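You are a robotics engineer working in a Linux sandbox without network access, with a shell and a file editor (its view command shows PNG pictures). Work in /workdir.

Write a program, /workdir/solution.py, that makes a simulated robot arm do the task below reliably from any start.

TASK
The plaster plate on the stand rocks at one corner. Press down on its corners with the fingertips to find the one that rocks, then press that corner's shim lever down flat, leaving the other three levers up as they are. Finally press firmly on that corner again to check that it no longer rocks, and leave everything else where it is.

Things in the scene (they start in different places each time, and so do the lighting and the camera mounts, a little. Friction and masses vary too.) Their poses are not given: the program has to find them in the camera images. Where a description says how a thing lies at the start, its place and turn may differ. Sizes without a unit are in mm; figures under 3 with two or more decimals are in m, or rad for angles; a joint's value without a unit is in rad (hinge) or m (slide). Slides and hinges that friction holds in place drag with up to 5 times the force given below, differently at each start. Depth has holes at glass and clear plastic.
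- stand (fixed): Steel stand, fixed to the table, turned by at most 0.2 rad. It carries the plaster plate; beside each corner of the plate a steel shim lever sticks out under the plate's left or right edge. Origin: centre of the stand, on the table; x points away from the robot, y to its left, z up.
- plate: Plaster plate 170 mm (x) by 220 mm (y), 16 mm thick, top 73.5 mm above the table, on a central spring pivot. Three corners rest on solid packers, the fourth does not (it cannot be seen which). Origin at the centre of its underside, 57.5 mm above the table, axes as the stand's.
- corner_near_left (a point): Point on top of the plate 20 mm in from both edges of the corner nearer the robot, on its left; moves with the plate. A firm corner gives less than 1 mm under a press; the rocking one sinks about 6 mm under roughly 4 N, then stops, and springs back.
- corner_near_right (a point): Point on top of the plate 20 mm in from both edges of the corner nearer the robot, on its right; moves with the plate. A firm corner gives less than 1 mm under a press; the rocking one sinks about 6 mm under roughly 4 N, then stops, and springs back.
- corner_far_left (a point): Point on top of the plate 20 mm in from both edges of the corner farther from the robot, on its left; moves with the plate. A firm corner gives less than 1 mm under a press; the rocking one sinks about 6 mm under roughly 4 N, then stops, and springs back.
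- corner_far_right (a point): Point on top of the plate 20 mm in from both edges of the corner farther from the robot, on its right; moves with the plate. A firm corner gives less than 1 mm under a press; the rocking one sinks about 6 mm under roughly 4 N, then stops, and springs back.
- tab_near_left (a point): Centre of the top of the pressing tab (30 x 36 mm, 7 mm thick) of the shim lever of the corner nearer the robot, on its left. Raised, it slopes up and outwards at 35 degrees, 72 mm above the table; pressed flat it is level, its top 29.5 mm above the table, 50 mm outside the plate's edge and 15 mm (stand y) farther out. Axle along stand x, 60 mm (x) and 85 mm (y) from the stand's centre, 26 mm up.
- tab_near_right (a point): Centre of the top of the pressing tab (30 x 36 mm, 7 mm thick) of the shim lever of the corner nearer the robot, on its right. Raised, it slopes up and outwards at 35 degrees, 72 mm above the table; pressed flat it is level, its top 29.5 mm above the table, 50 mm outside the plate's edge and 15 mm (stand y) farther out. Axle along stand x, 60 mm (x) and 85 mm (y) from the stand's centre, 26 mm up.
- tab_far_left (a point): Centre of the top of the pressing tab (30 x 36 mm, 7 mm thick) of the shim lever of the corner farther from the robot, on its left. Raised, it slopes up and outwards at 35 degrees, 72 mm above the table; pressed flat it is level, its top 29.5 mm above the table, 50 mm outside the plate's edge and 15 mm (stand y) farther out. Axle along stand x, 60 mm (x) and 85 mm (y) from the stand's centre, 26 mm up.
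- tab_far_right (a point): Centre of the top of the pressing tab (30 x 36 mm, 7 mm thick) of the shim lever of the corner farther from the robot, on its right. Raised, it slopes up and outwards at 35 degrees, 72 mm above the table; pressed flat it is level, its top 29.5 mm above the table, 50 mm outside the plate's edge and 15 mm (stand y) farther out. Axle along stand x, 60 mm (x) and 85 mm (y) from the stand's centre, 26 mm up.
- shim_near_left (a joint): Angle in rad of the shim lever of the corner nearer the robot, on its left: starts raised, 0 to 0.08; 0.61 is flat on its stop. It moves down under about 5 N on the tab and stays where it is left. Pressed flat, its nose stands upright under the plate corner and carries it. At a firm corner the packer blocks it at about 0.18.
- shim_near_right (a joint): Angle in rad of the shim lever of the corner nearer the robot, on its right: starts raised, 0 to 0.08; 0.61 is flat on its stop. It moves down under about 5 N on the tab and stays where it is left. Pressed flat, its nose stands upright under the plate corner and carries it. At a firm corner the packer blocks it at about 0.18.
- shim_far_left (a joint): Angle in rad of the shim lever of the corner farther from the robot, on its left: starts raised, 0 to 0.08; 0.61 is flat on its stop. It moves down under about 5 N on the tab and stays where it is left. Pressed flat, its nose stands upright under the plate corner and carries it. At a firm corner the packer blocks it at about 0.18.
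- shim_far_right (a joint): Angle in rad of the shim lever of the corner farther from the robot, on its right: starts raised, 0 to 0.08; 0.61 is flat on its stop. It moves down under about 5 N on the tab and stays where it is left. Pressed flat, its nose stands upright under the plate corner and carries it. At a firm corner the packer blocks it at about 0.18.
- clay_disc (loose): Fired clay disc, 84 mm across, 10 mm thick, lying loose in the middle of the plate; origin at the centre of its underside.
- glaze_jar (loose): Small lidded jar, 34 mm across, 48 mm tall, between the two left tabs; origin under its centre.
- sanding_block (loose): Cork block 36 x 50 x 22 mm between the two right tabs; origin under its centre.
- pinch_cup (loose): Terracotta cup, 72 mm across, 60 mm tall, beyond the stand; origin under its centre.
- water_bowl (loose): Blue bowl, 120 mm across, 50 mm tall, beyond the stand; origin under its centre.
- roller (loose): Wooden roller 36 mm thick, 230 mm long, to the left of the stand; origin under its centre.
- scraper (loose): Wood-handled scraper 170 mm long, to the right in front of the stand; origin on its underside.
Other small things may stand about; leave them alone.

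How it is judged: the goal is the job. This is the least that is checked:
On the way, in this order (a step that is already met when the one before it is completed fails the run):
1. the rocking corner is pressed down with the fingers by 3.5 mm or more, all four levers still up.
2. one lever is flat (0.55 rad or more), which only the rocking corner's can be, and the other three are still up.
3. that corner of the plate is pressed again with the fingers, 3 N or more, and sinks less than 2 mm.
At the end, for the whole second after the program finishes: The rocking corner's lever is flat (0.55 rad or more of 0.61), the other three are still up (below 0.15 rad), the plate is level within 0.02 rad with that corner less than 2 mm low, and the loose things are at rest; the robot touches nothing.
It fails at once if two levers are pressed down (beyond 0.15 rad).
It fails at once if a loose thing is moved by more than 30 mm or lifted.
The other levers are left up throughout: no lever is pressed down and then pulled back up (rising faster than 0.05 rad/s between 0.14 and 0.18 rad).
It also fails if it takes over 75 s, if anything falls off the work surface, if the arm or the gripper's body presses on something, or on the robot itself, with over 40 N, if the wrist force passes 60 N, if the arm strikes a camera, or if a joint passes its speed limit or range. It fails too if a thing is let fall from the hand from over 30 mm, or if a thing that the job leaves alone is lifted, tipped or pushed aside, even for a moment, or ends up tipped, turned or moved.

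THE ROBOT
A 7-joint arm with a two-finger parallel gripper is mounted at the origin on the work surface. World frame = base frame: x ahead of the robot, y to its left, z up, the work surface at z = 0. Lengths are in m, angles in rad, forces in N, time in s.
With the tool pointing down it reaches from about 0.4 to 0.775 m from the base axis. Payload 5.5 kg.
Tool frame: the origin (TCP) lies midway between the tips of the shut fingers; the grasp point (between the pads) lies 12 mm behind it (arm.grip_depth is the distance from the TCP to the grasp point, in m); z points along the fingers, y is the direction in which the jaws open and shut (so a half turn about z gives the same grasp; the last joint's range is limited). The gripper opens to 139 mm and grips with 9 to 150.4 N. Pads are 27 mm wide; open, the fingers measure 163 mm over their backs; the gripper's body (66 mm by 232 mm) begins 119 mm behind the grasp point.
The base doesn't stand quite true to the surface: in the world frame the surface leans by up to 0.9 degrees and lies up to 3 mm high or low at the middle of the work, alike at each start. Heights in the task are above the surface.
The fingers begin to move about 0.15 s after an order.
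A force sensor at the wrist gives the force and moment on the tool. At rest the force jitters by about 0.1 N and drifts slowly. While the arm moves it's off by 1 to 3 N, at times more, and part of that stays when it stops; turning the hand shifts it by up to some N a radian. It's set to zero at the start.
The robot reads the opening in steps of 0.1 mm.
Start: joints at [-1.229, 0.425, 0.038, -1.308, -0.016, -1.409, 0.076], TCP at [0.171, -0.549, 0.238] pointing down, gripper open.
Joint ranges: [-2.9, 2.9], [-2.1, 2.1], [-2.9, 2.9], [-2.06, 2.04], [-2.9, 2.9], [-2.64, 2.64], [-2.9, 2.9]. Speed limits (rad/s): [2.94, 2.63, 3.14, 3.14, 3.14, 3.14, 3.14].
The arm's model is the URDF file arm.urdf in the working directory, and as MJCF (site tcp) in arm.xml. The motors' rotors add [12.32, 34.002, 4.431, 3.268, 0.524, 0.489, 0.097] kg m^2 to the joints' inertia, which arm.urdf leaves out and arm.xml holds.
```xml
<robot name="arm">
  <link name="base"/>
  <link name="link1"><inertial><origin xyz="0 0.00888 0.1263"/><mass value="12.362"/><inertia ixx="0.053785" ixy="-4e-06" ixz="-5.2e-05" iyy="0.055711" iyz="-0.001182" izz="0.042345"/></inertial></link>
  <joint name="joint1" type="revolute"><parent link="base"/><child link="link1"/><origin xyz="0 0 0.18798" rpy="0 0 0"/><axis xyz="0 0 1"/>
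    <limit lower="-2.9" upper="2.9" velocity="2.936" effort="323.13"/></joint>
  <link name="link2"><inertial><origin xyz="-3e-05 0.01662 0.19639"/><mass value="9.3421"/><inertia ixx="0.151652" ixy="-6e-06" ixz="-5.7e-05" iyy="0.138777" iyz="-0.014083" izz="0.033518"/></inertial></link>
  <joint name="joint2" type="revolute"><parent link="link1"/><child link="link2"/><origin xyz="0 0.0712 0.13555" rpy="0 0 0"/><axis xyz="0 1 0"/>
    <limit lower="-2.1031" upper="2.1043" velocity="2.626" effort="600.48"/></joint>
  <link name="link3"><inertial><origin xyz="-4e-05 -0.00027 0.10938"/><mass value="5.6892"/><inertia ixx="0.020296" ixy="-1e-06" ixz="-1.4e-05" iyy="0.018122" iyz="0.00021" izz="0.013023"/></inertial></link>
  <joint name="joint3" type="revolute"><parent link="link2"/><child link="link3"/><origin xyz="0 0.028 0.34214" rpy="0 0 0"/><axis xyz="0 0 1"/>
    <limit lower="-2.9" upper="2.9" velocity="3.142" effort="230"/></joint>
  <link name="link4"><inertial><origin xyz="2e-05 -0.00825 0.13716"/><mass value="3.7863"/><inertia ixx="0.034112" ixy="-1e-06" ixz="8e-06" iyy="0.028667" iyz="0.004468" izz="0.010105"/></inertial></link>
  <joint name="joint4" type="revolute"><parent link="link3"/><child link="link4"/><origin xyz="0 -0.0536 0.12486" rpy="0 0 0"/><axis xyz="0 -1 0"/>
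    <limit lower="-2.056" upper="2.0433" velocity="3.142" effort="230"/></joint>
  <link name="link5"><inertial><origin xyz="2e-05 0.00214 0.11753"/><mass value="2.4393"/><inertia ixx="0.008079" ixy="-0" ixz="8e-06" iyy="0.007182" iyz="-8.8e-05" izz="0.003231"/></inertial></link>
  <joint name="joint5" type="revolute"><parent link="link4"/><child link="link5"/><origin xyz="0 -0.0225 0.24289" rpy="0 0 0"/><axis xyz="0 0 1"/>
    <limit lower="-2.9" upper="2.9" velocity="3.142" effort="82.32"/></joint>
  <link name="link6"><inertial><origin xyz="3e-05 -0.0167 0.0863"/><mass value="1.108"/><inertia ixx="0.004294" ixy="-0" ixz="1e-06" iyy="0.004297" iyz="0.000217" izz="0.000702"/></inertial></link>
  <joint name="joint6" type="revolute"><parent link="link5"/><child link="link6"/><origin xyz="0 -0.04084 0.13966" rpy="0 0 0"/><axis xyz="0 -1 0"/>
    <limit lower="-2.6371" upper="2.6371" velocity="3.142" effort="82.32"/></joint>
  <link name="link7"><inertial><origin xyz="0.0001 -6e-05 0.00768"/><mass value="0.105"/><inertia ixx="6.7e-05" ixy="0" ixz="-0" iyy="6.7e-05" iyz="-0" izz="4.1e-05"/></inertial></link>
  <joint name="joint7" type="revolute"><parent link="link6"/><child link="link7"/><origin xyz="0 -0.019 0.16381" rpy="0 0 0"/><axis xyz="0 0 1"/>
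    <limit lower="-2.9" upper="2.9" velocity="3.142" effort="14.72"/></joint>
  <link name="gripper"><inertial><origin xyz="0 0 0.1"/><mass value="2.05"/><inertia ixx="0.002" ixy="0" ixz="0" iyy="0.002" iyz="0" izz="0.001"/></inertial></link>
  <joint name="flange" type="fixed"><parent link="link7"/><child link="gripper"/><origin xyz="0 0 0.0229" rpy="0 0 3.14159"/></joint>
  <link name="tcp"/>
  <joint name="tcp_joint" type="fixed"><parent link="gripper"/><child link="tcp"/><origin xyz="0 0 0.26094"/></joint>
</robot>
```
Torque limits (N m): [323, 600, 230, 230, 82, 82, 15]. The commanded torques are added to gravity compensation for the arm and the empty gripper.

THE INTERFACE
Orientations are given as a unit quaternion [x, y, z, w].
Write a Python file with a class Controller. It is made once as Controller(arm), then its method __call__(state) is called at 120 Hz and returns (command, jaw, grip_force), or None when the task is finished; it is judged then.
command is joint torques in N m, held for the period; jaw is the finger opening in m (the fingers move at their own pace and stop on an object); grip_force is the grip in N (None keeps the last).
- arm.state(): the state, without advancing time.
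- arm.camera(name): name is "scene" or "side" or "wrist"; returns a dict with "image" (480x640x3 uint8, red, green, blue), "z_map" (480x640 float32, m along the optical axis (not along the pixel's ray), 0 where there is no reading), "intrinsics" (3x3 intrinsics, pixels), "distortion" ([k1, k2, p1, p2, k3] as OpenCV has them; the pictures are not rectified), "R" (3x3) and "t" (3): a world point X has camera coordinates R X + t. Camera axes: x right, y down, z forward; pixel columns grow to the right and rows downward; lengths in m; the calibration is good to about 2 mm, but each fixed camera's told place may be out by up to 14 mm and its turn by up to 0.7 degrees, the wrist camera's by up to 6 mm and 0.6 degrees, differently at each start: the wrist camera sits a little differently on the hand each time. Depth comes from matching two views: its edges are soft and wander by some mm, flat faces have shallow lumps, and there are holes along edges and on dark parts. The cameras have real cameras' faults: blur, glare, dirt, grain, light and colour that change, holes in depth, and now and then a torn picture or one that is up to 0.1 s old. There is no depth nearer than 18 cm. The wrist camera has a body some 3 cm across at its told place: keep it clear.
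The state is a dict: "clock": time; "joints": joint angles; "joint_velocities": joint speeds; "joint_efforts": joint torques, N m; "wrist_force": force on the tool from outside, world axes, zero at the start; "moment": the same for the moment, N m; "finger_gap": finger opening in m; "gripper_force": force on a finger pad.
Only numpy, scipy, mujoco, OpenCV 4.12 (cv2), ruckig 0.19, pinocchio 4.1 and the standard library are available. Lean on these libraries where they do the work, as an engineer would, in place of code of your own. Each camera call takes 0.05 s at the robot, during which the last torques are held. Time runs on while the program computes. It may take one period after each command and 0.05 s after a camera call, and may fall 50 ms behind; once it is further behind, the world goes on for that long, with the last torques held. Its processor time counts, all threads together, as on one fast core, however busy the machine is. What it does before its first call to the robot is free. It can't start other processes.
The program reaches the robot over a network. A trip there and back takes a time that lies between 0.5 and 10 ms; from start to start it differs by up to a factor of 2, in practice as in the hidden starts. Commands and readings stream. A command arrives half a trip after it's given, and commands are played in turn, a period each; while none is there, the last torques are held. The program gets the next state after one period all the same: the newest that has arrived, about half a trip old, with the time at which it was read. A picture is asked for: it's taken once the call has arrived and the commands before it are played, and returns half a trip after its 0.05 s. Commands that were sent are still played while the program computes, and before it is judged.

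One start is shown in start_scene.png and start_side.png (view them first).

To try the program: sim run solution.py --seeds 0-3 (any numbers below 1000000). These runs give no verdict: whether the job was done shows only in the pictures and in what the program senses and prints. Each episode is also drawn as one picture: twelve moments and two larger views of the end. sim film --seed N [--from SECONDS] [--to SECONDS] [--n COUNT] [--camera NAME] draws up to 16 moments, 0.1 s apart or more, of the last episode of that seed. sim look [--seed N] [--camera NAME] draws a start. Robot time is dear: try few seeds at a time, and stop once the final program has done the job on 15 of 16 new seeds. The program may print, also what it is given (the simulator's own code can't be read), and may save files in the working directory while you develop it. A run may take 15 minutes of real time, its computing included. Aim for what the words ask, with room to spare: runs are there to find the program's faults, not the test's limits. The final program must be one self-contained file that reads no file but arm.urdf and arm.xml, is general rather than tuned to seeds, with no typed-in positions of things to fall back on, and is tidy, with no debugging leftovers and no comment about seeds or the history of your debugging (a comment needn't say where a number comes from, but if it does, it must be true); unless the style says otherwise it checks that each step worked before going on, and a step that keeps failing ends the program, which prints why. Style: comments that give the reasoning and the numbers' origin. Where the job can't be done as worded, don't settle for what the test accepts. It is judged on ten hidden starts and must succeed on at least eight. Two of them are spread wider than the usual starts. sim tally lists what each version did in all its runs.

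View /workdir/start_scene.png

View /workdir/start_side.png

```bash
cd /workdir; ls -la; cat arm.xml; sim --help; nproc
```

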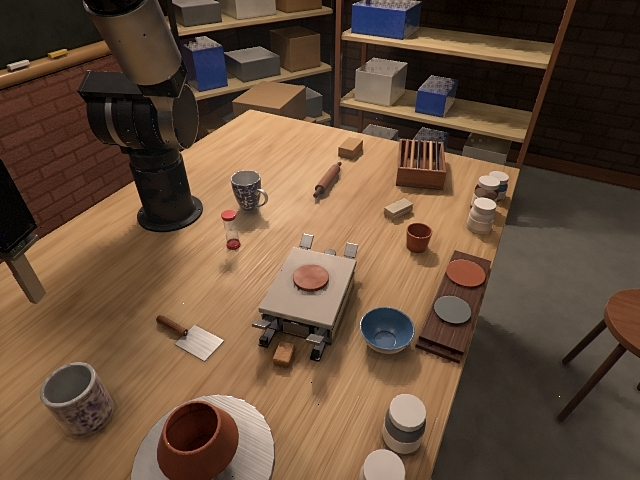

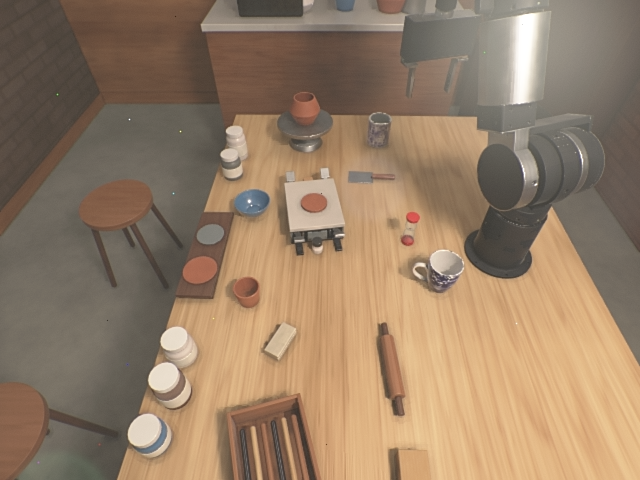

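```text
total 832
drwxr-xr-x  3 agent agent   4096 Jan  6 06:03 .
drwxr-xr-x 23 root  root    4096 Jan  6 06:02 ..
-rw-r--r--  1 agent agent   3478 Jan  1  1970 arm.urdf
-rw-r--r--  1 agent agent   2420 Jan  1  1970 arm.xml
drwxr-xr-x  2 agent agent   4096 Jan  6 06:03 pics
-rw-r--r--  1 agent agent 464863 Jan  1  1970 start_scene.png
-rw-r--r--  1 agent agent 362800 Jan  1  1970 start_side.png
<mujoco model="arm">
  <compiler angle="radian" eulerseq="XYZ"/>
  <worldbody>
    <body name="link1" pos="0 0 0.18798" euler="0 0 0">
      <joint name="joint1" axis="0 0 1" range="-2.9 2.9" armature="12.3"/>
      <inertial pos="0 0.00888 0.1263" mass="12.362" fullinertia="0.053785 0.055711 0.042345 -4e-06 -5.2e-05 -0.001182"/>
      <body name="link2" pos="0 0.0712 0.13555" euler="0 0 0">
        <joint name="joint2" axis="0 1 0" range="-2.1031 2.1043" armature="34"/>
        <inertial pos="-3e-05 0.01662 0.19639" mass="9.3421" fullinertia="0.151652 0.138777 0.033518 -6e-06 -5.7e-05 -0.014083"/>
        <body name="link3" pos="0 0.028 0.34214" euler="0 0 0">
          <joint name="joint3" axis="0 0 1" range="-2.9 2.9" armature="4.43"/>
          <inertial pos="-4e-05 -0.00027 0.10938" mass="5.6892" fullinertia="0.020296 0.018122 0.013023 -1e-06 -1.4e-05 0.00021"/>
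          <body name="link4" pos="0 -0.0536 0.12486" euler="0 0 0">
            <joint name="joint4" axis="0 -1 0" range="-2.056 2.0433" armature="3.27"/>
            <inertial pos="2e-05 -0.00825 0.13716" mass="3.7863" fullinertia="0.034112 0.028667 0.010105 -1e-06 8e-06 0.004468"/>
            <body name="link5" pos="0 -0.0225 0.24289" euler="0 0 0">
              <joint name="joint5" axis="0 0 1" range="-2.9 2.9" armature="0.524"/>
              <inertial pos="2e-05 0.00214 0.11753" mass="2.4393" fullinertia="0.008079 0.007182 0.003231 -0 8e-06 -8.8e-05"/>
              <body name="link6" pos="0 -0.04084 0.13966" euler="0 0 0">
                <joint name="joint6" axis="0 -1 0" range="-2.6371 2.6371" armature="0.489"/>
                <inertial pos="3e-05 -0.0167 0.0863" mass="1.108" fullinertia="0.004294 0.004297 0.000702 -0 1e-06 0.000217"/>
                <body name="link7" pos="0 -0.019 0.16381" euler="0 0 0">
                  <joint name="joint7" axis="0 0 1" range="-2.9 2.9" armature="0.0973"/>
                  <inertial pos="0.0001 -6e-05 0.00768" mass="0.105" fullinertia="6.7e-05 6.7e-05 4.1e-05 0 -0 -0"/>
                  <body name="gripper" pos="0 0 0.0229" euler="0 0 3.14159">
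                    <inertial pos="0 0 0.100" mass="2.05" diaginertia="0.002 0.002 0.001"/>
                    <site name="tcp" pos="0 0 0.26094"/>
                  </body>
                </body>
              </body>
            </body>
          </body>
        </body>
      </body>
    </body>
  </worldbody>
</mujoco>usage: sim [-h] {run,look,film,tally} ...

positional arguments:
  {run,look,film,tally}

options:
  -h, --help            show this help message and exit
4
```

```bash
cd /workdir; sim run --help; sim look --help; sim film --help; ls pics; cat > probe0.py <<'E'
import numpy as np, pickle
class Controller:
    def __init__(s,arm):
        s.arm=arm; s.n=0
        print([a for a in dir(arm) if not a.startswith('_')], arm.grip_depth)
    def __call__(s,st):
        print(st)
        d={n:s.arm.camera(n) for n in('scene','side','wrist')}
        d['st']=st
        for n in('scene','side','wrist'):
            print(n,{k:v for k,v in d[n].items() if k not in('image','z_map')})
        pickle.dump(d,open('p0.pkl','wb'))
        return None
E
sim run probe0.py --seeds 0
```

```text
usage: sim run [-h] [--seeds SEEDS] [--film] program

positional arguments:
  program

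options:
  -h, --help     show this help message and exit
  --seeds SEEDS
  --film
usage: sim look [-h] [--seed SEED] [--camera CAMERA]

options:
  -h, --help       show this help message and exit
  --seed SEED
  --camera CAMERA
usage: sim film [-h] [--seed SEED] [--from START] [--to STOP] [--n N]
                [--camera CAMERA]

options:
  -h, --help       show this help message and exit
  --seed SEED
  --from START
  --to STOP
  --n N
  --camera CAMERA
seed 0: ran (1.45 s)
  peaks (forces smoothed over 0.04 s; joint_speed as a share of its limit): {'wrist_N': 0.06, 'joint_speed': 0.0}
  printed:
    ['MotionError', 'camera', 'grip_depth', 'state'] 0.0115
    {'clock': 0.0, 'joints': array([-1.22940541,  0.42538794,  0.0376636 , -1.30898108, -0.01555085,
           -1.40881164,  0.07640319]), 'joint_velocities': array([-6.52497345e-04, -2.70489903e-04, -5.37794013e-04, -2.12790946e-05,
            3.06459307e-04,  9.99237634e-04,  9.93281979e-05]), 'joint_efforts': array([  0.3137304 , -60.94713408,  -2.69070695,  25.91496584,
            -1.78361344,   0.07858403,   0.06354603]), 'wrist_force': array([0., 0., 0.]), 'moment': array([-0.00312758, -0.00202303, -0.00470438]), 'gripper_force': 0.0, 'finger_gap': 0.138648}
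    scene {'intrinsics': array([[431.4       ,   0.        , 329.14666667],
           [  0.        , 430.93333333, 240.1       ],
           [  0.        ,   0.        ,   1.        ]]), 'distortion': array([-5.457e-02,  6.415e-02,  2.800e-04, -1.000e-05, -2.073e-02]), 'R': array([[ 0.88549663,  0.46462055, -0.00484411],
           [ 0.28789371, -0.55680541, -0.77915656],
           [-0.36470937,  0.68854592, -0.62681065]]), 't': array([-0.47516646, -0.09546975,  1.39154648])}
    side {'intrinsics': array([[391.31,   0.  , 316.67],
           [  0.  , 390.74, 237.13],
           [  0.  ,   0.  ,   1.  ]]), 'distortion': array([-0.05383,  0.0624 ,  0.00013,  0.00065, -0.02057]), 'R': array([[-0.99865848, -0.04929737,  0.01584333],
           [-0.04756591,  0.75246121, -0.65691674],
           [ 0.02046278, -0.65678908, -0.75379664]]), 't': array([0.54516944, 0.06661218, 1.19863518])}
    wrist {'intrinsics': array([[394.23,   0.  , 322.97],
           [  0.  , 393.26, 247.03],
           [  0.  ,   0.  ,   1.  ]]), 'distortion': array([-5.429e-02,  5.747e-02,  8.000e-05,  1.700e-04, -1.940e-02]), 'R': array([[-9.54832687e-01, -2.97143333e-01,  6.15302270e-04],
           [-2.90628373e-01,  9.34324937e-01,  2.06329979e-01],
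           [-6.18844699e-02,  1.96831784e-01, -9.78482274e-01]]), 't': array([-0.02533305,  0.53538666,  0.60241837])}
1 run
```

```bash
cd /workdir; cat > v0.py <<'E'
import pickle,numpy as np,cv2,mujoco
d=pickle.load(open('p0.pkl','rb'))
m=mujoco.MjModel.from_xml_path('arm.xml');D=mujoco.MjData(m);D.qpos[:]=d['st']['joints'];mujoco.mj_forward(m,D)
p=D.site_xpos[0];R=D.site_xmat[0].reshape(3,3);print(p,R)
w=d['wrist'];c=-w['R'].T@w['t'];print('cam in tool',R.T@(c-p),R.T@w['R'].T)
def cloud(c):
    v,u=np.mgrid[:480,:640]
    n=cv2.undistortPoints(np.stack([u,v],-1).reshape(-1,1,2).astype(np.float32),c['intrinsics'],c['distortion']).reshape(-1,2)
    z=c['z_map'].ravel()
    P=np.c_[n*z[:,None],z]
    return ((P-c['t'])@c['R'])[z>0],c['image'].reshape(-1,3)[z>0]
out=[]
for n in('scene','side'):
    P,C=cloud(d[n]);print(-d[n]['R'].T@d[n]['t'])
    i=((1.0-P[:,0])/.003).astype(int);j=((.7-P[:,1])/.003).astype(int)
    ok=(i>=0)&(i<330)&(j>=0)&(j<466)
    H=np.zeros((330,466),np.uint8);H[i[ok],j[ok]]=np.clip((P[ok,2]+.02)/.14*255,1,255)
    I=np.zeros((330,466,3),np.uint8);I[i[ok],j[ok]]=C[ok,::-1]
    out.append(np.hstack([cv2.applyColorMap(H,cv2.COLORMAP_TURBO),I]))
cv2.imwrite('a.png',cv2.resize(np.vstack(out),None,fx=1.5,fy=1.5))
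cv2.imwrite('b.png',w['image'][...,::-1])
E
python3 v0.py; for s in 1 2 3; do sim look --seed $s; done; ls pics
```

View /workdir/a.png

View /workdir/b.png

```text
[ 0.17086772 -0.5486063   0.23787859] [[ 2.97266263e-01 -9.54794575e-01 -2.98678911e-04]
 [-9.54793719e-01 -2.97266397e-01  1.28179515e-03]
 [-1.31263826e-03 -9.58577058e-05 -9.99999134e-01]]
cam in tool [ 0.07324409  0.02516006 -0.24122514] [[-1.29764196e-04 -9.78752429e-01 -2.05045523e-01]
 [ 9.99999739e-01 -2.72792357e-04  6.69275869e-04]
 [-7.10990233e-04 -2.05045383e-01  9.78752208e-01]]
[ 0.95575349 -0.79052962  0.79554851]
[0.52307915 0.76400283 0.93864854]
picture: /workdir/pics/look_1.png
picture: /workdir/pics/look_2.png
picture: /workdir/pics/look_3.png
look_1.png
look_2.png
look_3.png
```

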